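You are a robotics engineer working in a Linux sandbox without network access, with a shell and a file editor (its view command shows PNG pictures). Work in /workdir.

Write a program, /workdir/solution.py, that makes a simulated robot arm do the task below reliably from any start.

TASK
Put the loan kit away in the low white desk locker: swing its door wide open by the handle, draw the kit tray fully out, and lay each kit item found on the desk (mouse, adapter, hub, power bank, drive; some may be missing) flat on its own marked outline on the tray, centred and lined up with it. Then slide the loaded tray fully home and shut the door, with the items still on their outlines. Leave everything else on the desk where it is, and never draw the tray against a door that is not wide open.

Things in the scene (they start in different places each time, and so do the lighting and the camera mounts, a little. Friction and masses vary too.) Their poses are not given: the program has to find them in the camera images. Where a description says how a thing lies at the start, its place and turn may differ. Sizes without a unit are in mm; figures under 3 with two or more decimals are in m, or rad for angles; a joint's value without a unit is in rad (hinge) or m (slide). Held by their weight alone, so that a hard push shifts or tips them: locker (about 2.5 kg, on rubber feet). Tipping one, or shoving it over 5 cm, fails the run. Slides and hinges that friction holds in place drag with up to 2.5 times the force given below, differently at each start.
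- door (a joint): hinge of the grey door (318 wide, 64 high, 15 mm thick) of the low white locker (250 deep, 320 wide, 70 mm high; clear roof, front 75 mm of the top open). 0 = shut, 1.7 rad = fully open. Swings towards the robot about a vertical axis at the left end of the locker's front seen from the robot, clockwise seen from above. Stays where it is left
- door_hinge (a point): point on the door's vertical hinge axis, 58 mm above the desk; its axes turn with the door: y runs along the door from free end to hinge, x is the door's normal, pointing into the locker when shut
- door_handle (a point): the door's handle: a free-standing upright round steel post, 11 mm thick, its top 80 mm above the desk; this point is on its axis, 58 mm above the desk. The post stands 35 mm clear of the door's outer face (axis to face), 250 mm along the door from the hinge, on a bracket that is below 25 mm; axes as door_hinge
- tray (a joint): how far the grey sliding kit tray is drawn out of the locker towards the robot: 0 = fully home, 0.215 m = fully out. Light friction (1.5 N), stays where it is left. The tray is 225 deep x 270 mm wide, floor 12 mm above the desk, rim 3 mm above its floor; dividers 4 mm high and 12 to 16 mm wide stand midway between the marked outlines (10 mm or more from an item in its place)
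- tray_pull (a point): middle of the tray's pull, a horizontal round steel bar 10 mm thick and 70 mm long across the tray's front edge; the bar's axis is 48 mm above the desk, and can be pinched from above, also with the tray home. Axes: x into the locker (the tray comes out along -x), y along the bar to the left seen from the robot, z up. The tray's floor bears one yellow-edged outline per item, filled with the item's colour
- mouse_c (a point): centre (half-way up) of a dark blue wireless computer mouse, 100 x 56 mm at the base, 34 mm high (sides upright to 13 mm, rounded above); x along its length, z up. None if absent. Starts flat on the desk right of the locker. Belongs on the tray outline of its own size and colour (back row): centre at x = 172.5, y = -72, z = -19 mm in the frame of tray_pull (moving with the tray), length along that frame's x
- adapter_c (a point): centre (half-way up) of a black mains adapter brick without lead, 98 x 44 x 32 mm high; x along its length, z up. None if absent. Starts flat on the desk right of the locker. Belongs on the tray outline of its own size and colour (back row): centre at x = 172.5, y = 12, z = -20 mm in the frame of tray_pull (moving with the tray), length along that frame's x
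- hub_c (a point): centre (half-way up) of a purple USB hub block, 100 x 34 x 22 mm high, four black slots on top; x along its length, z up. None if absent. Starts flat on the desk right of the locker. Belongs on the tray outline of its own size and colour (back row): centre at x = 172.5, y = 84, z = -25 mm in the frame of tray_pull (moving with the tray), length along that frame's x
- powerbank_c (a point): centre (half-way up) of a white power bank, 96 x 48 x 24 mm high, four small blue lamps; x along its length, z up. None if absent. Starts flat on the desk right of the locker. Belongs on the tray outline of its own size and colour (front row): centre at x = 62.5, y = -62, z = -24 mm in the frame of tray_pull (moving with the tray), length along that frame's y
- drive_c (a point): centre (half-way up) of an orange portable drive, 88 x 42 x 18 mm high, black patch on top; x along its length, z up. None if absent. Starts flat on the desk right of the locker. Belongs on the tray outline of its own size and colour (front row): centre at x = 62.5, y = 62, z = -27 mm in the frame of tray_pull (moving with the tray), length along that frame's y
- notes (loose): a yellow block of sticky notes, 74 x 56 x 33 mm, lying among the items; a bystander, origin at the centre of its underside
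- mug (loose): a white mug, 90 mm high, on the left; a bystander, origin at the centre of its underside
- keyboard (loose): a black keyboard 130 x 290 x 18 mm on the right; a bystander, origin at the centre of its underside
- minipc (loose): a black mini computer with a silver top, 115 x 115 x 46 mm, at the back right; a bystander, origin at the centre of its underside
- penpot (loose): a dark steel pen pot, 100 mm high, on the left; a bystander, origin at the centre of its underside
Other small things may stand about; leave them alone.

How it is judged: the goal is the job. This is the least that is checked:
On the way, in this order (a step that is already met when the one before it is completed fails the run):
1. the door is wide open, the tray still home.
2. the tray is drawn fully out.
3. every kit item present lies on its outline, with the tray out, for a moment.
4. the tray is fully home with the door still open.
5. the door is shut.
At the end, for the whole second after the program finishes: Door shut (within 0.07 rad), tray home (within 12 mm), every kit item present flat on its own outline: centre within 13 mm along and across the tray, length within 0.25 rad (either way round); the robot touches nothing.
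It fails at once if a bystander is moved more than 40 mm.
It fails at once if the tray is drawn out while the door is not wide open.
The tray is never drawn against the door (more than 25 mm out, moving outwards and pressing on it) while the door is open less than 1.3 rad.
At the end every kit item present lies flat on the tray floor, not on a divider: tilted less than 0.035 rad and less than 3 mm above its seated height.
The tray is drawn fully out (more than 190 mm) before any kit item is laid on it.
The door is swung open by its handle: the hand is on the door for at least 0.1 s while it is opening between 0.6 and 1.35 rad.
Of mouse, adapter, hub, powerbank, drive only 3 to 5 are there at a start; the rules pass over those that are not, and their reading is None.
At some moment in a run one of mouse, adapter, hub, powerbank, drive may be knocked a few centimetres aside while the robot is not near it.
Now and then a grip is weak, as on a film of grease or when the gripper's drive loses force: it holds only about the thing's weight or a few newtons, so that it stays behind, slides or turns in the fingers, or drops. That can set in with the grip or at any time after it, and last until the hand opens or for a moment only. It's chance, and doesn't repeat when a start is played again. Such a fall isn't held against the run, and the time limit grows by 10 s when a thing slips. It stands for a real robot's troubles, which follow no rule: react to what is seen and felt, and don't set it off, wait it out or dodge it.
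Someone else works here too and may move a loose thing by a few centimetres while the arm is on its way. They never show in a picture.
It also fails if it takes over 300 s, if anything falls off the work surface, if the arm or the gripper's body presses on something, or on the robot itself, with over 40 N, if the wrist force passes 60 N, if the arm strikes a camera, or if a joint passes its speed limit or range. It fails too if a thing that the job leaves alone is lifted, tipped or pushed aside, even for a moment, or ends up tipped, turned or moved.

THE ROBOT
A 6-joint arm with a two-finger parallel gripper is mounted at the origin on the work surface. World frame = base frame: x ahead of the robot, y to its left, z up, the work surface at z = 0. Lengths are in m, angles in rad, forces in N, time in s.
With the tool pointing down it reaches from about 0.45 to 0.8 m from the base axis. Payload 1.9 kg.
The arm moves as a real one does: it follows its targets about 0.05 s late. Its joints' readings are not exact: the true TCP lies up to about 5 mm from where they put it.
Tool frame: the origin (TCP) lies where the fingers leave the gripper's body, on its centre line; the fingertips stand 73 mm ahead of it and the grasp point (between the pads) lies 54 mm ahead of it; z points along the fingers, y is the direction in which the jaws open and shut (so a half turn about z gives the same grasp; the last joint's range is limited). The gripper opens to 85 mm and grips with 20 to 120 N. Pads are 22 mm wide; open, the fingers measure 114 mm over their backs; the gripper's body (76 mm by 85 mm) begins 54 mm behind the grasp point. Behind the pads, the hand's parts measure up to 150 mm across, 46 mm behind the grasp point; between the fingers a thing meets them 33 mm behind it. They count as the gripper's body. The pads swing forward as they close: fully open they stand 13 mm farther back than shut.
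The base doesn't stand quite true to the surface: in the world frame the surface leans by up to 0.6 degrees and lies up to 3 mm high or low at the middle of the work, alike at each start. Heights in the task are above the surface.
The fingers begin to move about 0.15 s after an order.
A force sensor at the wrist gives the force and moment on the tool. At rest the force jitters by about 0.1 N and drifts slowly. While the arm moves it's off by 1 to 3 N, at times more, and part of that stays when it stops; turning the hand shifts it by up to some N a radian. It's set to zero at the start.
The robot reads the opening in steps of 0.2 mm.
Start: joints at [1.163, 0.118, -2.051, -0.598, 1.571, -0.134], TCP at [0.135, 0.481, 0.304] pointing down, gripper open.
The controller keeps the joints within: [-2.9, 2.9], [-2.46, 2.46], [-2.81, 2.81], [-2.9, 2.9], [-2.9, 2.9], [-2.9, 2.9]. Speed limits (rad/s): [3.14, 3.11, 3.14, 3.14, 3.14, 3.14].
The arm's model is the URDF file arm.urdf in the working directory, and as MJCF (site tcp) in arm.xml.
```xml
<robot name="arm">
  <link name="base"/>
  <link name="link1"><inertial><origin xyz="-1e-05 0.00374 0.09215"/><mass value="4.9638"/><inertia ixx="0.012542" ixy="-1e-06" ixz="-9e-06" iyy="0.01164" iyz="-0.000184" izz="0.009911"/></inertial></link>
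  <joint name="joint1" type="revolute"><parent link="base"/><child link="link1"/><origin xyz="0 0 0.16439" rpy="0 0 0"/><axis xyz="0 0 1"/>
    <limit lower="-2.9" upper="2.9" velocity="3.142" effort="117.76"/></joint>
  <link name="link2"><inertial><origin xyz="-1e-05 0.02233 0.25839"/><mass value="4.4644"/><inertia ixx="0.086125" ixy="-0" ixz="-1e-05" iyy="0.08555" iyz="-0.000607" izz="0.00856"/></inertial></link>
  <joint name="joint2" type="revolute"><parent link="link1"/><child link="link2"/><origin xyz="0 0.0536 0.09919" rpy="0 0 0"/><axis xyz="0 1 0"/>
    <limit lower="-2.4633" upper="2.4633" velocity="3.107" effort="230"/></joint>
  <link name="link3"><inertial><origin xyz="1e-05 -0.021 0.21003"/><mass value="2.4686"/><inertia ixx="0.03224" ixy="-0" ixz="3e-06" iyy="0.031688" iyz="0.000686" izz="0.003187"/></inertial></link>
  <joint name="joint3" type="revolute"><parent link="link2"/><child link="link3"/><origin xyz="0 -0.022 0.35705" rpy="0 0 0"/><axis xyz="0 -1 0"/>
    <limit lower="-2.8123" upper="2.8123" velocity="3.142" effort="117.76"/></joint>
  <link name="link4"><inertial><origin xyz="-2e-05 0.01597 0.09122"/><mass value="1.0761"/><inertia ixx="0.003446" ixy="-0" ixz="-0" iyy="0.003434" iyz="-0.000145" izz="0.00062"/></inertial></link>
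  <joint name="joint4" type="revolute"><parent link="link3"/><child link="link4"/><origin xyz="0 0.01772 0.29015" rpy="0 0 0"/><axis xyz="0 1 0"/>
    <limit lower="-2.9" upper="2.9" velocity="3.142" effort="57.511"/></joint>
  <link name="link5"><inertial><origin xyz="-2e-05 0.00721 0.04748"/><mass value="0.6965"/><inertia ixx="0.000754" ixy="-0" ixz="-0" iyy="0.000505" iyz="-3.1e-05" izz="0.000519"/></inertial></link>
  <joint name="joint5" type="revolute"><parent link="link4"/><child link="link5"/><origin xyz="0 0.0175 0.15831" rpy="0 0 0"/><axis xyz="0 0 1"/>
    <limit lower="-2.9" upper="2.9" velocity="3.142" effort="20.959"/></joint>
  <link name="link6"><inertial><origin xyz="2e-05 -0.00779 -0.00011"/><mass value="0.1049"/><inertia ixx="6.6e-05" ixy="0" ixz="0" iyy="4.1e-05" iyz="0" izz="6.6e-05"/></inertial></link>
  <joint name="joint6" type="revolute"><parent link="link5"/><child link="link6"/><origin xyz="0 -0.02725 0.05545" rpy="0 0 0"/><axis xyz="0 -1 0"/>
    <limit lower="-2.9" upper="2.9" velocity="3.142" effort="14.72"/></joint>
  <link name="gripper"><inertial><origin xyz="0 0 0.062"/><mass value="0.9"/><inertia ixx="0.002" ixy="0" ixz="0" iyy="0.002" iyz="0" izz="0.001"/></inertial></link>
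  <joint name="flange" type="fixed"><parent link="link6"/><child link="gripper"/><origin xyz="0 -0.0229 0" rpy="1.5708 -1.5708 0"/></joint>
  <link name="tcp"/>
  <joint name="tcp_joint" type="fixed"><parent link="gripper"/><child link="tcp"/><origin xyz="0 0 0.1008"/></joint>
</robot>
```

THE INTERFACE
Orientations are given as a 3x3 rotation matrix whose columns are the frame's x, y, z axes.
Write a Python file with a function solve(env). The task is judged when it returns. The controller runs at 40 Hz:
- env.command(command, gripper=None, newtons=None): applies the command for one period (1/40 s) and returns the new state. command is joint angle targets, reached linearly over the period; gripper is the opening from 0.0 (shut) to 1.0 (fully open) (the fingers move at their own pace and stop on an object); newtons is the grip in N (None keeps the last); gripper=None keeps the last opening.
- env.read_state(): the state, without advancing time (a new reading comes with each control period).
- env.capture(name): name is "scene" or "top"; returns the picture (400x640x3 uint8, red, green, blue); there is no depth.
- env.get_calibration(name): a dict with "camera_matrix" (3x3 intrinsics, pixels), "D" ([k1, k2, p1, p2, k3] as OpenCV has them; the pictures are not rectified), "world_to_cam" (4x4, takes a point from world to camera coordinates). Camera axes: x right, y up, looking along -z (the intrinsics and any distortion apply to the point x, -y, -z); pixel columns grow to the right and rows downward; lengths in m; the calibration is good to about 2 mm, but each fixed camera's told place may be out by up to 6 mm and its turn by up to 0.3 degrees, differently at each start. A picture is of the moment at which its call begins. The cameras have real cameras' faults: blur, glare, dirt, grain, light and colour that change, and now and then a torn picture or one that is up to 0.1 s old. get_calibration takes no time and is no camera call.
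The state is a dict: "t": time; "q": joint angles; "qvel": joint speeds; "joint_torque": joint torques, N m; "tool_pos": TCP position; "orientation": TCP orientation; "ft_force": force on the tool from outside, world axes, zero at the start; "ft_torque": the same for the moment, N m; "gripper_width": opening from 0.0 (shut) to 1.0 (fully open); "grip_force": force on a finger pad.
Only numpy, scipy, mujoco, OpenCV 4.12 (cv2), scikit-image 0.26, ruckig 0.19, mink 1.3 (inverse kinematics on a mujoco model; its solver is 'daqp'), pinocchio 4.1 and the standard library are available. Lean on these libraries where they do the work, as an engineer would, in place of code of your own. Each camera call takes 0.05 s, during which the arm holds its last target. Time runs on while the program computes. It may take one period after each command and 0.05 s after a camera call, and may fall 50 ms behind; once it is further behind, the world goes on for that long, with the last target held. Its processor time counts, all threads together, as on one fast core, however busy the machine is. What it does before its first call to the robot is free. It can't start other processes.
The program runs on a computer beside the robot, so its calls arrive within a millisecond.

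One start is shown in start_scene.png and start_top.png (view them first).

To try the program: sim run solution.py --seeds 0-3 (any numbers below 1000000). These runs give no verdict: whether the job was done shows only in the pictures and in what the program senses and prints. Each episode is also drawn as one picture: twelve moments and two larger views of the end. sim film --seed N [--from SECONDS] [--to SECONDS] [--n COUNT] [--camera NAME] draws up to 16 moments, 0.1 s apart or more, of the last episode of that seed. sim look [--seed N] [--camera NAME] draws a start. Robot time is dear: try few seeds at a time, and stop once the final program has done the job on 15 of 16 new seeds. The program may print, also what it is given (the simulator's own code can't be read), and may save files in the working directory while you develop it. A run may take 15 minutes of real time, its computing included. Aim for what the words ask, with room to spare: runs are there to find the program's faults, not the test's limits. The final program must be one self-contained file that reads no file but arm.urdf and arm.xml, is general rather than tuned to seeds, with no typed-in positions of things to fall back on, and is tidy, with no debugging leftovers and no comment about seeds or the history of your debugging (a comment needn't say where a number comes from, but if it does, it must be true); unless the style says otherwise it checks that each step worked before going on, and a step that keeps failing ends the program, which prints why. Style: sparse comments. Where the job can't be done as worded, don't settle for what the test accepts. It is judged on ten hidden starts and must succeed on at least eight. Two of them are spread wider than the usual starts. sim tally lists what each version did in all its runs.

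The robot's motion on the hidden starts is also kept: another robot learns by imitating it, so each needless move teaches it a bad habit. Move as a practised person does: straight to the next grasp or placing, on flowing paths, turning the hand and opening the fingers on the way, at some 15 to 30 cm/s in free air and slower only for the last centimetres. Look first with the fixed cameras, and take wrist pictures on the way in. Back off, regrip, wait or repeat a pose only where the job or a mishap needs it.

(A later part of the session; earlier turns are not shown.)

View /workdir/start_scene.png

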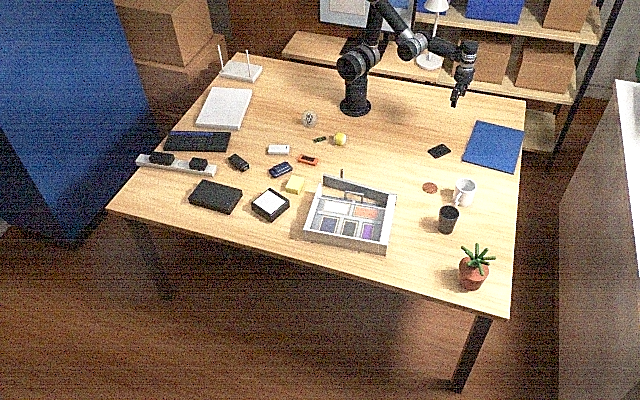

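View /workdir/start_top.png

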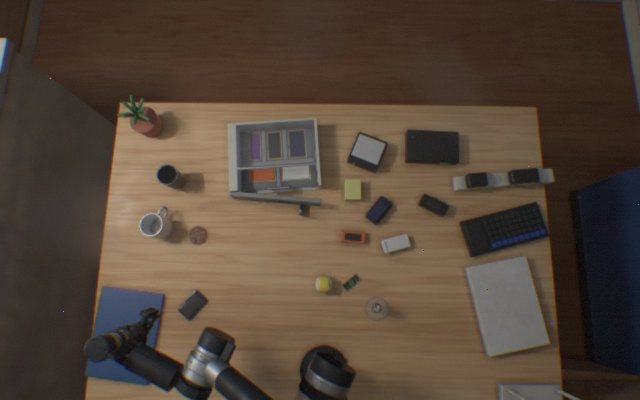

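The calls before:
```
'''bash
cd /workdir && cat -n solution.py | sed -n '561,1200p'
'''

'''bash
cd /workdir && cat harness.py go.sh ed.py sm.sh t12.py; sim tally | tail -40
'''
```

```text
   561	    def search_tray(self, views, name):
   562	        """An item looks just like its outline, so it is sought by what differs from the empty tray."""
   563	        comparisons = self.comparisons(views, name)
   564	        x, y, _ = compose(self.tray, np.array([0.13, 0, 0]))
   565	        points, maps = grid(x - 0.18, x + 0.18, y - 0.19, y + 0.19, 2 * FLOOR_Z, STENCIL), []
   566	        for view, blank, usable, colour in comparisons:
   567	            now, then = view.sample(view.image, points), view.sample(blank, points)
   568	            as_tray = np.minimum(surprise(now - then, 1), 0.15 + surprise(now - then, 14))
   569	            maps.append((0.5 + 0.5 * as_tray) * (1 - surprise((now - colour) / 1.5, 5)) * view.sample(usable, points))
   570	        found = self.candidates(views, name, maps, points, within(points, self.tray, -0.04, 0.28, -0.18, 0.16))
   571	        pose, gain = max((self.fit_on_tray(comparisons, name, start) for start, _ in islice(found, 4)),
   572	                         key=lambda result: result[1])
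   573	        return pose if gain > 0.1 else None
   574	
   575	    def fit_on_tray(self, comparisons, name, around):
   576	        """The item's pose near a given one, and the share of the change to the empty tray that it explains."""
   577	        def build(pose):
   578	            return self.shaded(name, pose, FLOOR_Z)
   579	
   580	        shadows = [self.shaded(other, pose, self.support(pose))[0] for other, pose in self.items.items() if other != name]
   581	        patches = [TrayPatch(view, blank, usable, item_shape(name, around, FLOOR_Z), shadows, colour)
   582	                   for view, blank, usable, colour in comparisons]
   583	        starts = [compose(around, shift) for shift in star(0.012, 0.026)]
   584	        pose = fit(patches, build, min(starts, key=lambda start: cost(patches, build(start))), [0.001, 0.001, 0.02], 2)
   585	        return pose, 1 - (1 + cost(patches, build(pose))) / (1 + cost(patches, []))
   586	
   587	
   588	# Hand poses are (x, y, z, yaw): z is the height of the shut fingertips, and the jaws move across the yaw direction.
   589	TIP, PINCH, STROKE = 0.073, 0.012, 0.085
   590	UPRIGHT_REACH = 0.372
   591	GRIP_FORCE = 24
   592	GIVE = 0.0013  # m/s per newton
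   593	
   594	
   595	def profile(distance, speed, creep=0.0, creep_speed=0.04, acceleration=1.2):
   596	    """Distance covered at each period of a jerk-limited move whose last `creep` metres are slow."""
   597	    creep = min(creep, distance)
   598	    legs = [(distance - creep, speed, creep_speed if creep else 0), (distance, creep_speed, 0)]
   599	    path, order = [0.0], ruckig.InputParameter(1)
   600	    order.max_acceleration, order.max_jerk = [acceleration], [10 * acceleration]
   601	    planner, output = ruckig.Ruckig(1, DT), ruckig.OutputParameter(1)
   602	    for end, top, final in legs:
   603	        if end - path[-1] < (0.004 if final else 1e-5):
   604	            continue
   605	        order.target_position, order.target_velocity, order.max_velocity = [end], [final], [top]
   606	        result = ruckig.Result.Working
   607	        while result == ruckig.Result.Working:
   608	            result = planner.update(order, output)
   609	            output.pass_to_input(order)
   610	            path.append(output.new_position[0])
   611	    return np.array(path)
   612	
   613	
   614	class Arm:
   615	    def __init__(self, env):
   616	        self.env = env
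   617	        self.model = mujoco.MjModel.from_xml_path("arm.xml")
   618	        self.plan, self.actual = mink.Configuration(self.model), mink.Configuration(self.model)
   619	        self.task = mink.FrameTask("tcp", "site", position_cost=1.0, orientation_cost=0.2)
   620	        self.limits = [mink.ConfigurationLimit(self.model, min_distance_from_limits=0.03)]
   621	        self.state = env.read_state()
   622	        self.plan.update(self.state["q"])
   623	        x, y, z = self.state["tool_pos"]
   624	        axis = self.state["orientation"][:, 0]
   625	        self.pose = np.array([x, y, z - TIP - DESK_PLANE @ (x, y, 1), np.arctan2(axis[1], axis[0])])
   626	        self.opening, self.ordered = STROKE, 0.0
   627	        self.tare, self.tare_torque = np.zeros((2, 3))  # the readings while the hand last moved freely
   628	
   629	    @property
   630	    def force(self):
   631	        return self.state["ft_force"]
   632	
   633	    @property
   634	    def width(self):
   635	        return self.state["gripper_width"] * STROKE
   636	
   637	    @property
   638	    def height(self):
   639	        x, y, z = self.state["tool_pos"] + (TIP - PINCH) * self.state["orientation"][:, 2]
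   640	        return z - PINCH - DESK_PLANE @ (x, y, 1)
   641	
   642	    def contact_point(self):
   643	        """Where, from the fingertips, the held thing is being pushed up."""
   644	        force, torque = self.force - self.tare, self.state["ft_torque"] - self.tare_torque
   645	        return (np.array([-torque[1], torque[0]]) - TIP * force[:2]) / max(force[2], 1)
   646	
   647	    def step(self, pose=None):
   648	        if pose is not None:
   649	            self.pose = np.array(pose)
   650	        x, y, z, yaw = self.pose
   651	        # Too near the base to stand upright, the hand leans its fingers inwards, about the jaws' axis if it can.
   652	        skew = wrap(yaw - self.bearing(self.pose))
   653	        lean = ramp(UPRIGHT_REACH - np.hypot(x, y), 0.005) / 0.21
   654	        heading = self.bearing(self.pose) + np.interp(skew, (-np.pi / 2, -1, 1, np.pi / 2), (0, -1, 1, 0))
   655	        lean /= np.cos(heading - self.bearing(self.pose))
   656	        turn = mink.SO3.exp(np.append(lean * rot(heading)[:, 1], 0)) @ mink.SO3.from_rpy_radians(np.pi, 0, yaw)
   657	        tcp = np.array([x, y, z + PINCH + DESK_PLANE @ (x, y, 1)]) - (TIP - PINCH) * turn.as_matrix()[:, 2]
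   658	        self.task.set_target(mink.SE3.from_rotation_and_translation(turn, tcp))
   659	        before = self.plan.q
   660	        for _ in range(3):
   661	            self.plan.integrate_inplace(mink.solve_ik(self.plan, [self.task], DT, "daqp", 1e-6, limits=self.limits), DT)
   662	        self.plan.update(before + np.clip(self.plan.q - before, -2.5 * DT, 2.5 * DT))
   663	        self.state = self.env.command(self.plan.q, self.opening / STROKE, GRIP_FORCE)
   664	
   665	    @staticmethod
   666	    def bearing(pose):
   667	        return np.arctan2(pose[1], pose[0]) - np.arcsin(0.067 / np.hypot(pose[0], pose[1]))
   668	
   669	    def spheres(self):
   670	        """Rows of centre and radius that together enclose the arm."""
   671	        self.actual.update(self.state["q"])
   672	        joints = self.actual.data.xpos
   673	        tcp, (_, jaw, ahead) = self.state["tool_pos"], self.state["orientation"].T
   674	        links = [(joints[i], joints[i + 1], r) for i, r in enumerate((0.085, 0.085, 0.085, 0.065, 0.05, 0.045))]
   675	        links.append((joints[6], tcp - 0.02 * ahead, 0.045))
   676	        for side in (-jaw, jaw):
   677	            knuckle = tcp + side * (0.025 + self.width / 3)
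   678	            links.append((knuckle, tcp + side * (0.01 + self.width / 2) + 0.06 * ahead, 0.017))
   679	        return np.vstack([np.linspace([*a, r], [*b, r], 12) for a, b, r in links])
   680	
   681	    def route(self, goal, leave, arrive, creep=0.015, creep_speed=0.05):
   682	        """An arch to the goal that is vertical below the heights `leave` and `arrive`."""
   683	        start, arrive = self.pose, max(arrive, goal[2] - 0.03)
   684	        change = (goal - start) * (1, 1, 0, 1)
   685	        top = max(start[2], max(leave, arrive) + np.clip(0.25 * np.hypot(*change[:2]), 0.015, 0.03))
   686	        swing = change[3] - self.bearing(goal) + self.bearing(start)
   687	        length = max(np.hypot(*change[:2]), 0.16 * abs(swing), 1e-4)
   688	        up, across = profile(top - start[2], 0.25), profile(length, 0.29)
   689	        down = profile(top - goal[2], 0.2, creep, creep_speed)
   690	        across_at = max(0, np.searchsorted(up, leave - start[2]) - np.searchsorted(across, 0.002))
   691	        down_at = max(0, across_at + np.searchsorted(across, length - 0.001) - np.searchsorted(down, top - arrive))
   692	        ticks = np.arange(1, max(len(up), across_at + len(across), down_at + len(down)))
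   693	        path = start + np.outer(across.take(ticks - across_at, mode="clip") / length, change)
   694	        path[:, 2] += up.take(ticks, mode="clip") - down.take(ticks - down_at, mode="clip")
   695	        return path
   696	
   697	    def grip(self, opening):
   698	        self.opening = min(opening, STROKE)
   699	        self.ordered = self.env.read_state()["t"]
   700	
   701	    def settle(self, done):
   702	        """Holds still until the fingers have answered the last order and `done` holds, for a second at most."""
   703	        self.step()
   704	        while self.state["t"] < self.ordered + (0.2 if done() else 1.0):
   705	            self.step()
   706	
   707	    def yaws(self, pose):
   708	        """The equivalent hand turns for a grasp that the last joint can reach, nearest first."""
   709	        options = [yaw for yaw in wrap(pose[2]) + np.pi * np.arange(-1, 2) if abs(yaw - self.bearing(pose)) < 2.75]
   710	        return sorted(options, key=lambda yaw: abs(yaw - self.pose[3]))
   711	
   712	    def rise(self, height):
   713	        self.travel(self.pose + np.outer(profile(max(height - self.pose[2], 0), 0.22), (0, 0, 1, 0)))
   714	
   715	    def travel(self, path, opening=None, close=False, trouble=None, glance=None, glance_z=0.087):
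   716	        """Follows a path; returns "done", "contact" if the hand lands on something, or "trouble" if it braked.
   717	
   718	        The fingers go to `opening` once clear of the desk, and are ordered to `close` just before the end.
   719	        `trouble` is asked at each period and `glance`, which takes a picture, once on coming down to `glance_z`."""
   720	        ticks = np.arange(len(path))
   721	        glance_at = ticks[path[:, 2] >= min(glance_z, path[:, 2].max())][-1] if glance else -np.inf
   722	        tick, pace, braking = -1.0, 1.0, False
   723	        while tick < ticks[-1] and pace > 0:
   724	            pace = pace - 0.15 if braking else min(1.0, 0.5 + 0.2 * abs(tick - glance_at))
   725	            tick += max(pace, 0)
   726	            pose = np.array([np.interp(tick, ticks, column) for column in path.T])
   727	            sinking = self.pose[2] - pose[2]
   728	            if opening is not None and (pose[2] > 0.05 or sinking > 0):
   729	                self.grip(opening)
   730	                opening = None
   731	            if close and self.opening and not braking and tick > ticks[-1] - 4:
   732	                self.grip(0)
   733	            self.step(pose)
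   734	            if sinking > 0 and self.force[2] - self.tare[2] > (4 if sinking < 0.001 else 10):
   735	                self.step(self.pose + (0, 0, 2 * sinking, 0))
   736	                return "contact"
   737	            self.tare += 0.15 * (self.force - self.tare)
   738	            self.tare_torque += 0.15 * (self.state["ft_torque"] - self.tare_torque)
   739	            if glance and tick >= glance_at:
   740	                braking, glance = glance(), None
   741	            braking = braking or bool(trouble and trouble())
   742	        return "trouble" if braking else "done"
   743	
   744	    def pinch(self, thickness):
   745	        """Gives way along the jaws while they close on a handle; returns whether they hold it."""
   746	        jaw, held = np.append(rot(self.pose[3])[:, 1], (0, 0)), 0
   747	        for _ in range(32):
   748	            push = (self.force - self.tare) @ jaw[:3]
   749	            held += self.width < 0.013
   750	            if held > 2 and abs(push) < 4:
   751	                break
   752	            self.step(self.pose + jaw * np.clip(GIVE * push, -0.03, 0.03) * DT)
   753	        return abs(self.width - thickness) < 0.002
   754	
   755	    def guide(self, course, length):
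   756	        """Moves a held handle along course(distance), giving way across it, up to its end or a stop.
   757	
   758	        Returns the distance covered and whether the handle is still held."""
   759	        offset, drag, covered = self.pose - course(0), 0.0, 0.0
   760	        for covered in profile(length, 0.2, 0.009, 0.018, 0.6):
   761	            ahead = (course(covered + 0.001) - course(covered))[:3] / 0.001
   762	            force = self.force - self.tare
   763	            resistance = -force @ ahead
   764	            if not 0.005 < self.width < 0.02:
   765	                return covered, False
   766	            if resistance > 16 or (covered > length - 0.012 and resistance > max(drag, 0) + 3.5):
   767	                self.step(course(covered - 0.002) + offset)
   768	                return covered - 0.002, True
   769	            drag += 0.1 * (resistance - drag)
   770	            offset[:3] += np.clip(GIVE * (force + resistance * ahead), -0.04, 0.04) * DT
   771	            self.step(course(covered) + offset)
   772	        return covered, True
   773	
   774	    def drag(self, shift):
   775	        """Slides the thing under the fingertips along, pressing on it lightly."""
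   776	        start, length = self.pose, np.linalg.norm(shift)
   777	        for covered in np.append(np.zeros(8), profile(length, 0.03, acceleration=0.08)):
   778	            excess = self.force[2] - self.tare[2] - 9
   779	            z = max(self.pose[2] + np.clip(0.0002 * excess, -0.002, 0.01) * DT, start[2] - 0.006)
   780	            self.step([*start[:2] + shift * covered / length, z, start[3]])
   781	            if np.linalg.norm(self.force - self.tare) > 32:
   782	                break
   783	
   784	
   785	ATTEMPTS = 5
   786	DOOR_WIDE = 1.64
   787	CLEAR_Z = 0.065
   788	LOADING_ORDER = ("hub", "drive", "adapter", "mouse", "powerbank")  # far side first: nothing is carried over an item
   789	Grasp = namedtuple("Grasp", "cost along across lift opening")
   790	
   791	
   792	def finger_thickness(height):
   793	    """From a pad's face to the back of its finger, at a height above the fingertip."""
   794	    return np.interp(height, (0.033, 0.049), (0.0145, 0.032))
   795	
   796	
   797	def best_grasp(name, obstacles):
   798	    """The roomiest grasp, in the item's frame, among obstacle points (x, y, height); a cost over 10 means no room."""
   799	    kind, options = KIT[name], []
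   800	    x, y, z = obstacles.T
   801	    for lift in (0.005,) if name == "mouse" else (0.007, kind.height - 0.008):
   802	        room = np.abs(y) - kind.width / 2 - finger_thickness(z - lift)
   803	        for along in np.linspace(-0.02, 0.02, 5) * (1 if lift < 0.011 else 0.4):
   804	            in_line = (z > lift - 0.002) & (np.abs(x - along) < np.where(z - lift > 0.033, 0.024, 0.016))
   805	            left, right = (room[in_line & (side * y > kind.width / 2 - 0.004)].min(initial=0.024) for side in (1, -1))
< truncated lines 246-299 >
... jaw
   860	        if abs(miss) < 0.016:
   861	            self.scene.shift(self.cameras.values(), miss * jaw)
   862	
   863	    def approach(self, target, arrive, opening):
   864	        """Comes down on a handle of the locker and orders the fingers shut; if it has moved, finds it again."""
   865	        arm, scene = self.arm, self.scene
   866	
   867	        def moved():
   868	            return scene.displacement(self.look(["scene"])).any()
   869	
   870	        path = arm.route(target, 0.085 if arm.pose[2] > 0.045 else CLEAR_Z, arrive, 0.02, 0.06)
   871	        if arm.travel(path, opening, close=True, glance=None if self.laid else moved, glance_z=arrive + 0.012) == "done":
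   872	            return True
   873	        arm.grip(opening)
   874	        arm.rise(arrive + 0.005)
   875	        self.views = self.look(shots=3)
   876	        scene.relocate(self.views)
   877	        scene.track(self.views, doors=np.clip(scene.door + np.arange(-0.09, 0.1, 0.03), 0, DOOR_OPEN))
   878	        return False
   879	
   880	    def handle_pose(self, angle, shutting):
   881	        """The hand turns with the door. If it has to lean on the way, it first swivels its jaws square to the arm."""
   882	        hinge = door_frame(self.scene.locker, angle)
   883	        *point, _ = compose(hinge, np.append(HANDLE, 0))
   884	        square = self.arm.bearing(point) - hinge[2]
   885	        if np.linalg.norm(hinge[:2]) - DOOR_RADIUS > UPRIGHT_REACH - 0.003:
   886	            swivel = ramp(square - 2.7, 0.05)
   887	        elif shutting:
   888	            swivel = 1.0 + ramp(square - 1.0, 0.05) - ramp(square - 2.4, 0.05)
   889	        else:
   890	            swivel = square - ramp(square - 1.15, 0.05)
   891	        return np.array([*point, 0.050, hinge[2] + swivel])
   892	
   893	    def swing_door(self, goal):
   894	        """Returns False, leaving the door open, if an item turns out to be off its outline."""
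   895	        arm, scene, shutting = self.arm, self.scene, goal == 0
   896	
   897	        def course(distance):
   898	            return self.handle_pose(start + np.sign(goal - start) * distance / DOOR_RADIUS, shutting)
   899	
   900	        def opening(pose):
   901	            # A finger that points at the door has little room behind the post.
   902	            return np.interp(abs(np.sin(pose[3] - scene.locker[2] + scene.door)), (0.3, 0.95), (0.045, 0.023))
   903	
   904	        for attempt in range(ATTEMPTS):
   905	            start, covered, held = max(scene.door, 0), 0.0, False
   906	            if not self.approach(course(0), 0.09, opening(course(0))):
   907	                continue
   908	            missed = not arm.pinch(0.011)
   909	            if shutting and start > 1.4 and not self.check_tray(self.survey()):
   910	                self.let_go(min(opening(arm.pose), 0.028))
   911	                self.await_fingers()
   912	                return False
   913	            if not missed:
   914	                if not shutting and start < 0.4:
   915	                    self.survey()
   916	                    start = max(scene.door, 0)
   917	                    self.align(course(0))
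   918	                covered, held = arm.guide(course, abs(goal - start) * DOOR_RADIUS + 0.002 * shutting)
   919	            scene.door = start + np.sign(goal - start) * covered / DOOR_RADIUS
   920	            self.let_go(min(opening(arm.pose), 0.028))
   921	            if not held:
   922	                scene.relocate(self.views)
   923	            spread = np.arange(-0.06, 0.07, 0.03) if held else np.arange(-0.45, 0.46, 0.03)
   924	            scene.track(self.views, doors=np.clip(scene.door + spread, 0, DOOR_OPEN))
   925	            if held and not shutting and opening(arm.pose) > 0.044:
   926	                self.align(self.handle_pose(scene.door, shutting))
   927	            self.await_fingers()
   928	            if scene.door < 0.05 if shutting else scene.door > goal - 0.1:
   929	                scene.keep_blank(self.views)
   930	                return True
   931	            if missed and not shutting and start < 0.4:
   932	                # The cameras are out. Fingers that close beside the post nudge it away from themselves.
   933	                side = np.sign(start - scene.door) if abs(scene.door - start) > 0.008 else (-1) ** attempt * (1 + attempt)
   934	                scene.shift(self.cameras.values(), 0.009 * np.clip(side, -2, 2) * rot(arm.pose[3])[:, 0])
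   935	        raise Failure(f"the door would not {'shut' if shutting else 'open'}; it stands at {scene.door:.2f} rad")
   936	
   937	    def slide_tray(self, goal):
   938	        arm, scene = self.arm, self.scene
   939	        for _ in range(ATTEMPTS):
   940	            if goal and scene.door < DOOR_WIDE - 0.15:
   941	                self.swing_door(DOOR_WIDE)
   942	            start, covered, held = np.clip(scene.out, 0, TRAY_OUT), 0.0, False
   943	            sense = np.sign(goal - start)
   944	            # At home the tray can only give way outwards, so the hand errs on that side.
   945	            pull = compose(scene.tray, np.array([-0.003 if start < 0.01 else 0, 0, np.pi / 2]))
   946	            if not self.approach(np.array([*pull[:2], PULL_Z - PINCH, arm.yaws(pull)[0]]), 0.07, 0.03 if self.laid else 0.044):
   947	                continue
   948	            if not goal and start > 0.19 and not self.check_tray(self.look()):
   949	                self.let_go(0.028)
   950	                self.await_fingers()
   951	                self.load_tray()
   952	                continue
   953	            if arm.pinch(0.010):
   954	                origin, way = arm.pose, np.append(-sense * rot(scene.locker[2])[:, 0], (0, 0))
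   955	                covered, held = arm.guide(lambda s: origin + s * way, abs(goal - start) + (0 if goal else 0.003))
   956	            self.let_go(0.026)
   957	            spread = np.arange(-0.008, 0.009, 0.008) if held else np.arange(-0.12, 0.121, 0.008)
   958	            scene.track(self.views, outs=np.clip(start + sense * covered + spread, 0, TRAY_OUT))
   959	            if held and goal:
   960	                self.align(scene.tray)
   961	            self.await_fingers()
   962	            if abs(scene.out - goal) < 0.01:
   963	                return
   964	        raise Failure(f"the tray would not {'come out' if goal else 'go home'}; it stands {scene.out:.3f} m out")
   965	
   966	    def load_tray(self):
   967	        scene = self.scene
   968	        while True:
   969	            if self.laid == set(scene.items):
   970	                scene.discover(self.views)
   971	            waiting = [name for name in LOADING_ORDER if name in scene.items and name not in self.laid]
   972	            if not waiting:
   973	                return
   974	            for name in KIT:
   975	                if name in waiting and not scene.support(scene.items[name]):
   976	                    scene.record(name, scene.near(self.views, name))
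   977	            grasps = {name: best_grasp(name, self.obstacles(name)) for name in waiting}
   978	            name = min(waiting, key=lambda option: max(grasps[option].cost, 2))
   979	            self.tries[name] += 1
   980	            if self.tries[name] > ATTEMPTS + 2:
   981	                raise Failure(f"the {name} could not be laid on its outline")
   982	            if grasps[name].cost > 10:
   983	                self.drag_clear(name)
   984	            elif self.pick(name, grasps[name]):
   985	                self.place(name, grasps[name])
   986	
   987	    def obstacles(self, name):
   988	        """Points (x, y, height) of the things around an item, in its frame."""
   989	        pose = self.scene.items[name]
   990	        points = grid(-0.11, 0.11, -0.13, 0.13, FLOOR_Z, cell=0.0025)
   991	        points[..., 2] = self.scene.heights(self.views, name, carry(pose, points)) - self.scene.support(pose)
   992	        return points[points[..., 2] > 0.0045]
   993	
   994	    def drag_clear(self, name):
   995	        """Slides an item that the fingers cannot get around to a place where they can."""
   996	        arm, kind, pose, obstacles = self.arm, KIT[name], self.scene.items[name], self.obstacles(name)
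   997	        footprint = np.array([-kind.length, kind.length, -kind.width, kind.width]) / 2
   998	        obstacles = obstacles[~within(obstacles, np.zeros(3), *footprint)]
   999	        options = [(best_grasp(name, obstacles - shift).cost + 30 * np.linalg.norm(shift), *shift[:2])
  1000	                   for shift in star(0.02, 0.035, 0.05)[1:]
  1001	                   if not any(within(obstacles, shift * share, *footprint).any() for share in (0.5, 1.2))]
  1002	        if not options:
  1003	            raise Failure(f"the {name} is hemmed in")
  1004	        shift = rot(pose[2]) @ min(options)[1:]
  1005	        top = self.scene.support(pose) + kind.height
  1006	        point = pose[:2] + 0.006 * shift / np.linalg.norm(shift)
  1007	        target = np.array([*point, top - 0.004, arm.yaws(pose + (0, 0, np.pi / 2))[0]])
  1008	        if arm.travel(arm.route(target, CLEAR_Z, top + 0.04, 0.014, 0.015), 0.03) == "contact":
  1009	            arm.drag(shift)
  1010	            self.scene.items[name] = pose + (*arm.pose[:2] - point, 0)
  1011	        self.find_again(name)
  1012	
  1013	    def pick(self, name, grasp):
  1014	        arm, scene = self.arm, self.scene
  1015	        pose, sighting = scene.items[name], None
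  1016	        ground = scene.support(pose)
  1017	        before = None if ground else scene.near(self.views[1:], name, 0.25)
  1018	        reference, margin = (pose, 1.6) if before is None else (before, 1.0)
  1019	
  1020	        def moved():
  1021	            nonlocal sighting
  1022	            seen = scene.near(self.look(["scene"]), name, 0.12)
  1023	            if seen is None:
  1024	                return before is not None
  1025	            if (np.abs(relative(reference, seen)) / margin > (0.008, 0.007, 0.15)).any():
  1026	                sighting = pose + (*(seen - reference)[:2], wrap(seen[2] - reference[2]))
  1027	            return sighting is not None
  1028	
  1029	        point = compose(pose, np.array([grasp.along, grasp.across, 0]))
  1030	        yaw = min(arm.yaws(point), key=lambda option: abs(option - arm.pose[3])
  1031	                  + min(abs(option - other) for other in arm.yaws(scene.slot(name))))
  1032	        path = arm.route(np.array([*point[:2], ground + grasp.lift, yaw]), CLEAR_Z, CLEAR_Z + ground, 0.02, 0.06)
  1033	        if arm.travel(path, grasp.opening, close=True, glance=None if ground else moved) == "done":
  1034	            views = self.survey()
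  1035	            if not ground:
  1036	                self.check_tray(views)
  1037	            arm.settle(lambda: arm.state["grip_force"] > 0.5 and arm.width < KIT[name].width + 0.001)
  1038	            if abs(arm.width - KIT[name].width) < 0.005:
  1039	                return True
  1040	        if scene.record(name, sighting):
  1041	            self.views = self.look()
  1042	        else:
  1043	            self.find_again(name)
  1044	        return False
  1045	
  1046	    def place(self, name, grasp):
  1047	        arm, scene, kind = self.arm, self.scene, KIT[name]
  1048	        slot, ground = scene.slot(name), scene.support(scene.items[name])
  1049	        yaw, seat = arm.yaws(slot)[0], arm.height - ground + FLOOR_Z
  1050	        along = (arm.pose[:2] - scene.items[name][:2]) @ rot(arm.pose[3])[:, 0]
  1051	        aim = compose(slot, np.array([-0.0025 * np.cos(kind.slot[2]), 0, 0]))  # the back row has the rim close behind
  1052	        lengthwise = np.append(rot(yaw)[:, 0], (0, 0))
  1053	        goal = np.array([*aim[:2], FLOOR_Z + grasp.lift - 0.003, yaw]) + along * lengthwise
  1054	        path = arm.route(goal, CLEAR_Z + ground, CLEAR_Z, 0.008, 0.02)
  1055	        outcome = arm.travel(path, trouble=lambda: arm.width < kind.width - 0.008)
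  1056	        if outcome == "trouble":
  1057	            scene.items[name] = arm.pose[[0, 1, 3]]
  1058	            self.find_again(name)
  1059	            return
  1060	        # A touch-down a few millimetres high means that one end has caught the rim or a divider.
  1061	        away = -np.sign(arm.contact_point() @ lengthwise[:2]) * lengthwise
  1062	        for shift in (0.007, -0.007, 0):
  1063	            tilt = np.hypot(*arm.state["orientation"][:2, 2])
  1064	            if outcome != "contact" or not 0.0013 < arm.height - seat - tilt * kind.width / 2 < 0.005:
  1065	                break
  1066	            above = np.array([*(goal + shift * away)[:2], arm.height + 0.002, yaw])
  1067	            outcome = arm.travel(np.vstack([np.linspace(arm.pose, above, 9), np.linspace(above, goal + shift * away, 16)]))
  1068	        scene.items[name] = slot
  1069	        self.let_go(kind.width + 0.012)
  1070	        self.await_fingers()
  1071	        self.laid.add(name)
  1072	
  1073	    def check_tray(self, views):
  1074	        """Whether the items laid so far are still on their outlines; a doubt is settled by fresh pictures."""
  1075	        scene = self.scene
  1076	
  1077	        def astray(name, pictures):
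  1078	            scene.items[name] = scene.slot(name)
  1079	            if scene.record(name, scene.near(pictures, name)):
  1080	                return scene.astray(name)
  1081	            return scene.stage == "out" and scene.record(name, scene.anywhere(pictures, name)) and scene.astray(name)
  1082	
  1083	        strays = {name for name in sorted(self.laid) if astray(name, views) and astray(name, self.look(shots=3))}
  1084	        self.laid -= strays
  1085	        return not strays
  1086	
  1087	    def find_again(self, name):
  1088	        """Lets go of an item that has moved or slipped, and takes the arm out of the cameras' way to find it."""
  1089	        arm, scene = self.arm, self.scene
  1090	        if not arm.opening:
  1091	            arm.grip(max(arm.width, KIT[name].width) + 0.012)
  1092	            if arm.pose[2] < CLEAR_Z:
  1093	                self.await_fingers()
  1094	        bearing = np.arctan2(arm.pose[1], arm.pose[0])
  1095	        side = 1 if relative(scene.tray, arm.pose[:3])[1] < -0.12 else -1
  1096	        for swing in (0.45 * side, -0.6 * side, 0.9 * side):
  1097	            aside = np.array([*0.5 * rot(bearing + swing)[:, 0], 0.14, arm.pose[3] + swing])
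  1098	            arm.travel(arm.route(aside, POST_Z, 0, 0))
  1099	            self.views = self.look(shots=3)
  1100	            if scene.record(name, scene.anywhere(self.views, name)):
  1101	                return
  1102	        raise Failure(f"the {name} is nowhere to be seen")
  1103	
  1104	
  1105	def solve(env):
  1106	    try:
  1107	        Job(env).run()
  1108	    except Failure as failure:
  1109	        print("Stopped:", failure)
```

```text

import pickle,zlib
PROBE=__PROBE__
class Rec:
    def __init__(s,env): s.env=env;s.L=[];s.I=[];s.job=None;s.tag=''
    def __getattr__(s,n): return getattr(s.env,n)
    def command(s,*a):
        st=s.env.command(*a);s.L.append((s.tag,s.arm.pose.copy(),s.arm.opening,st));return st
    def capture(s,n):
        im=s.env.capture(n);sc=getattr(s.job,'scene',None)
        s.I.append(dict(t=s.env.read_state()['t'],n=n,im=im,sp=s.arm.spheres(),tag=s.tag,shift=s.job.cameras[n].shift.copy(),sc=sc and dict(locker=sc.locker.copy(),out=sc.out,door=sc.door,items=dict(sc.items))));return im
def mm(x): return (np.array(x)*1000).round().astype(int).tolist()
def solve(env):
    R=Rec(env);T=[];CAL={n:env.get_calibration(n) for n in('top','scene')}
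    key='%08x'%zlib.crc32(env.get_calibration('top')['world_to_cam'].tobytes())
    def say(*a): T.append('%.2f '%env.read_state()['t']+' '.join(map(str,a)))
    def hook(c,n,f=None,tag=True):
        o=getattr(c,n)
        def w(s,*a,**k):
            old=R.tag
            if tag:R.tag=old+'/'+n
            r=o(s,*a,**k);R.tag=old
            if f:
                m=f(s,r,*a)
                if m:say(old,n,m)
            return r
        setattr(c,n,w)
    oi=Arm.__init__
    def ai(s,e): oi(s,e);R.arm=s
    Arm.__init__=ai
    Q=[]
    def fi(s,r,v,n,st,sc): Q.append((round(float(sc),2),round(float(r[1]),2)))
    hook(Scene,'fit_item',fi,False)
    def fn(s,r,v,n,*a):
        q=Q[-8:] or round(float(getattr(s,'dbg',0)));Q.clear()
        return f"{n} {len(v)} {q} {None if r is None else mm(r) if not s.support(r) else 'slot%s'%mm(relative(s.slot(n),r))}"
    hook(Scene,'near',fn,False);hook(Scene,'anywhere',fn,False);hook(Scene,'discover',lambda *a:Q.clear(),False)
    hook(Scene,'discover',lambda s,r,*a:str({n:mm(p) for n,p in s.items.items()}),False)
    hook(Scene,'track',lambda s,r,*a:f"{mm(s.locker)} out {s.out*1000:.1f} door {s.door:.3f}",False)
    hook(Scene,'shift',lambda s,r,c,o:str(np.round(o*1000,1)),False)
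    hook(Arm,'travel',lambda s,r,*a:f"{r} {mm(s.pose)} dz {1000*(s.pose[2]-a[0][-1,2]):.1f} w {s.width*1000:.1f}")
    hook(Arm,'pinch',lambda s,r,*a:f"w {s.width*1000:.1f}")
    hook(Arm,'guide',lambda s,r,c,l,*t:f"{r[0]*1000:.1f}/{l*1000:.1f} {r[1]} off {mm(s.pose-c(r[0]))}")
    for n in('swing_door','slide_tray','check_tray'):hook(Job,n)
    for n in('pick','place','find_again','drag_clear'):hook(Job,n,lambda s,r,*a:f"{a[0]} {[mm(x) for x in a[1:]]} {r} w {s.arm.width*1000:.1f}")
    job=R.job=Job.__new__(Job)
    try:
        job.__init__(R);first=dict(job.scene.items);job.run();job.look(shots=3)
        if PROBE:
            arm=job.arm;arm.grip(0);R.tag='probe'
            for p in [compose(job.scene.locker,np.array([-.12,.06,0]))]+[first[n] for n in sorted(first,key=lambda n:first[n][0])[::len(first)-1]]:
                arm.travel(arm.route(np.array([p[0],p[1],.007,wrap(p[2])]),.09,.09,.005,.015))
                f0=arm.force[2]
                while arm.force[2]-f0<4 and arm.pose[2]>-.012: arm.step(arm.pose-(0,0,.0003,0))
                say('PROBE',mm(p[:2]),round(1000*(arm.state['tool_pos'][2]-TIP),1))
    except Failure as f: print('Stopped:',f)
    finally:
        print('KEY',key)
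        pickle.dump(dict(L=R.L,I=R.I[:115],T=T,cal=CAL),open(f'data/r_{key}.pkl','wb'))
#!/bin/bash
cd /workdir; (cat solution.py; sed "s/__PROBE__/${2:-0}/" harness.py) > dev.py
sim run dev.py --seeds $1 | tee run.log | grep -v -e KEY -e 'printed:'
python3 - <<'P'
import re,os,pickle
for s,k in re.findall(r'seed (\d+):.*?KEY (\w+)',open('run.log').read(),re.S):
    os.rename(f'data/r_{k}.pkl',f'data/r{s}.pkl');open(f'data/r{s}.txt','w').write('\n'.join(pickle.load(open(f'data/r{s}.pkl','rb'))['T'])+'\n')
P
s=open('solution.py').read()
def cut(a,b,new=''):
    global s
    i=s.index(a);j=s.index(b,i);s=s[:i]+new+s[j:]
def rep(a,b):
    global s
    assert a in s,a
    s=s.replace(a,b)
def save(): open('solution.py','w').write(s)
for s in "$@"; do echo "== $s $(grep -h -o 'shift.*' data/r$s.txt | tr '\n' ' ') $(grep 'track' data/r$s.txt | tail -1)"; grep -h -e 'False' -e find_again -e drag -e trouble -e anywhere -e 'None$' -e 'pick travel contact' -e 'tray travel contact' -e 'door travel contact' data/r$s.txt | cut -c1-170; python3 - $s <<'P'
import re,sys
t=open(f'data/r{sys.argv[1]}.txt').read();D={}
for n,v in re.findall(r'check_tray near (\w+) .*slot(\[.*\])',t): D.setdefault(n,[]).append(v.replace(' ',''))
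for n in D: print('   ',n,*D[n])
print('    picks',re.findall(r' pick (\w+) \[\[(\d+)',t),'place moves',len(re.findall('place travel',t)))
P
done
from t8 import *
def cases2(s):
    R=pickle.load(open(f'data/r{s}.pkl','rb'));I=R['I'];first=[e for e in I if e['sc']][:2]
    for e in I[:6]: e['sc']=first[0]['sc'];e['shift']=first[e['n']=='scene']['shift']
    P=[(I[0],I[3])]+[(a,b) for z,a,b in zip(I,I[1:],I[2:]) if a['n']=='top' and b['n']=='scene' and z['n']=='scene']
    B={};sl=None;L=R['L'];T=np.array([l[3]['t'] for l in L])
    for es in P:
        nxt=[e for e in I if e['t']>es[1]['t']+.06]
        S=Scene.__new__(Scene);S.__dict__.update(es[0]['sc']);S.items=dict(S.items);v=[mk(R,e) for e in es];S.blanks=B
        sc=nxt[0]['sc'] if nxt else es[0]['sc']
        S.track(v,outs=[sc['out']],doors=[sc['door']])
        if sl is None: S.find_slant(v[0]);sl=S.slant
        S.slant=sl
        if S.stage!='out' or 'pick' in es[0]['tag']: S.keep_blank(v)
        yield es[0]['t'],es[0]['tag'],v,S,L[max(0,np.searchsorted(T,es[0]['t'])-1)],L[min(len(L)-1,np.searchsorted(T,es[0]['t']))]
if __name__=='__main__':
  rows=[]
  for s in sys.argv[1:]:
    est={};pick={};res={};plc={};seen=set()
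    for t,tag,v,S,l,l2 in cases2(s):
        on=[n for n in S.items if S.support(S.items[n])>0]
        if 'pick' in tag and 'find' not in tag and 'recover' not in tag and l[1][2]<.012:
            n=min(S.items,key=lambda n:np.linalg.norm(S.items[n][:2]-l[1][:2]));pick[n]=(l[1],l2[3]['tool_pos'],est[n])
        elif tag in('/place','/slide_tray','/place/find_again') and S.stage=='out':
            if tag=='/place': plc[min(S.items,key=lambda n:np.linalg.norm(S.items[n][:2]-l[1][:2]))]=(l[1],l2[3]['tool_pos'])
            for n in S.items:
                if n not in on:
                    sl=S.slant;a=[S.fit_item(w,n,S.items[n],1)[0] for w in(v,v[:1])];S.slant=sl*0;a+=[S.fit_item(w,n,S.items[n],1)[0] for w in(v,v[:1])];S.slant=sl;est[n]=a
        if on and ('pick' in tag or 'door' in tag or tag.startswith('/slide_tray') and S.stage=='out') and 'place' not in tag:
            o=[]
            for n in on:
                S.items[n]=S.slot(n);p,g=S.fit_on_tray(S.comparisons(v,n),n,S.slot(n));S.items[n]=p
                o.append(f"{n[0]}{(relative(S.slot(n),p)*1000).round().astype(int).tolist()}{g:.2f}{'!!' if S.astray(n) or g<=0 else ''}")
                if n not in res and n in plc: res[n]=p
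            if os.environ.get('V') or '!!' in ''.join(o): print(s,'%.1f'%t,tag,S.stage,*o)
    for n in res:
        p,tp,a=pick[n];q,tq=plc[n];u=rot(p[3])[:,0];w=rot(q[3])
        inhand=(res[n][:2]-q[:2])@w
        rows.append([*u,*w[:,0],inhand[1]*1000,*[(inhand[0]-(e[:2]-p[:2])@u)*1000 for e in a]]);print(s,n,np.round(rows[-1],1).tolist(),((tp[:2]-p[:2])*1000).round(1),((tq[:2]-q[:2])*1000).round(1))
  R=np.array(rows)
  for k in range(5,9):
    A=np.vstack([R[:,:4],np.c_[0*R[:,:2],-R[:,3],R[:,2]]]);b=np.r_[R[:,k],R[:,4]];x=np.linalg.lstsq(A,b,rcond=None)[0];print(k,x.round(1),np.sqrt(np.mean(R[:,k]**2)).round(2),(A@x-b)[:len(R)].std().round(2))
version 1, grab.py: 2 runs, on seeds 0-1; peak wrist force 0 N, highest fall 0 mm, largest shift of a thing to be left alone 0 mm
version 2, grab.py: 24 runs, on seeds 0-23; peak wrist force 0 N, highest fall 0 mm, largest shift of a thing to be left alone 0 mm
version 3, exp.py: 1 runs, on seeds 3; peak wrist force 61 N, highest fall 0 mm, largest shift of a thing to be left alone 0 mm
version 4, dev.py: 1 runs, on seeds 3; peak wrist force 12 N, highest fall 0 mm, largest shift of a thing to be left alone 0 mm
version 5, dev.py: 1 runs, on seeds 1; peak wrist force 40 N, highest fall 0 mm, largest shift of a thing to be left alone 0 mm
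version 6, dev.py: 3 runs, on seeds 5-7; peak wrist force 64 N, highest fall 0 mm, largest shift of a thing to be left alone 0 mm
version 7, dev.py: 4 runs, on seeds 2-4,6; peak wrist force 32 N, highest fall 6 mm, largest shift of a thing to be left alone 0 mm
version 8, dev.py: 6 runs, on seeds 8-13; peak wrist force 42 N, highest fall 0 mm, largest shift of a thing to be left alone 0 mm
version 9, dev.py: 2 runs, on seeds 10,13; peak wrist force 24 N, highest fall 0 mm, largest shift of a thing to be left alone 0 mm
The program as it stands hasn't run.
```

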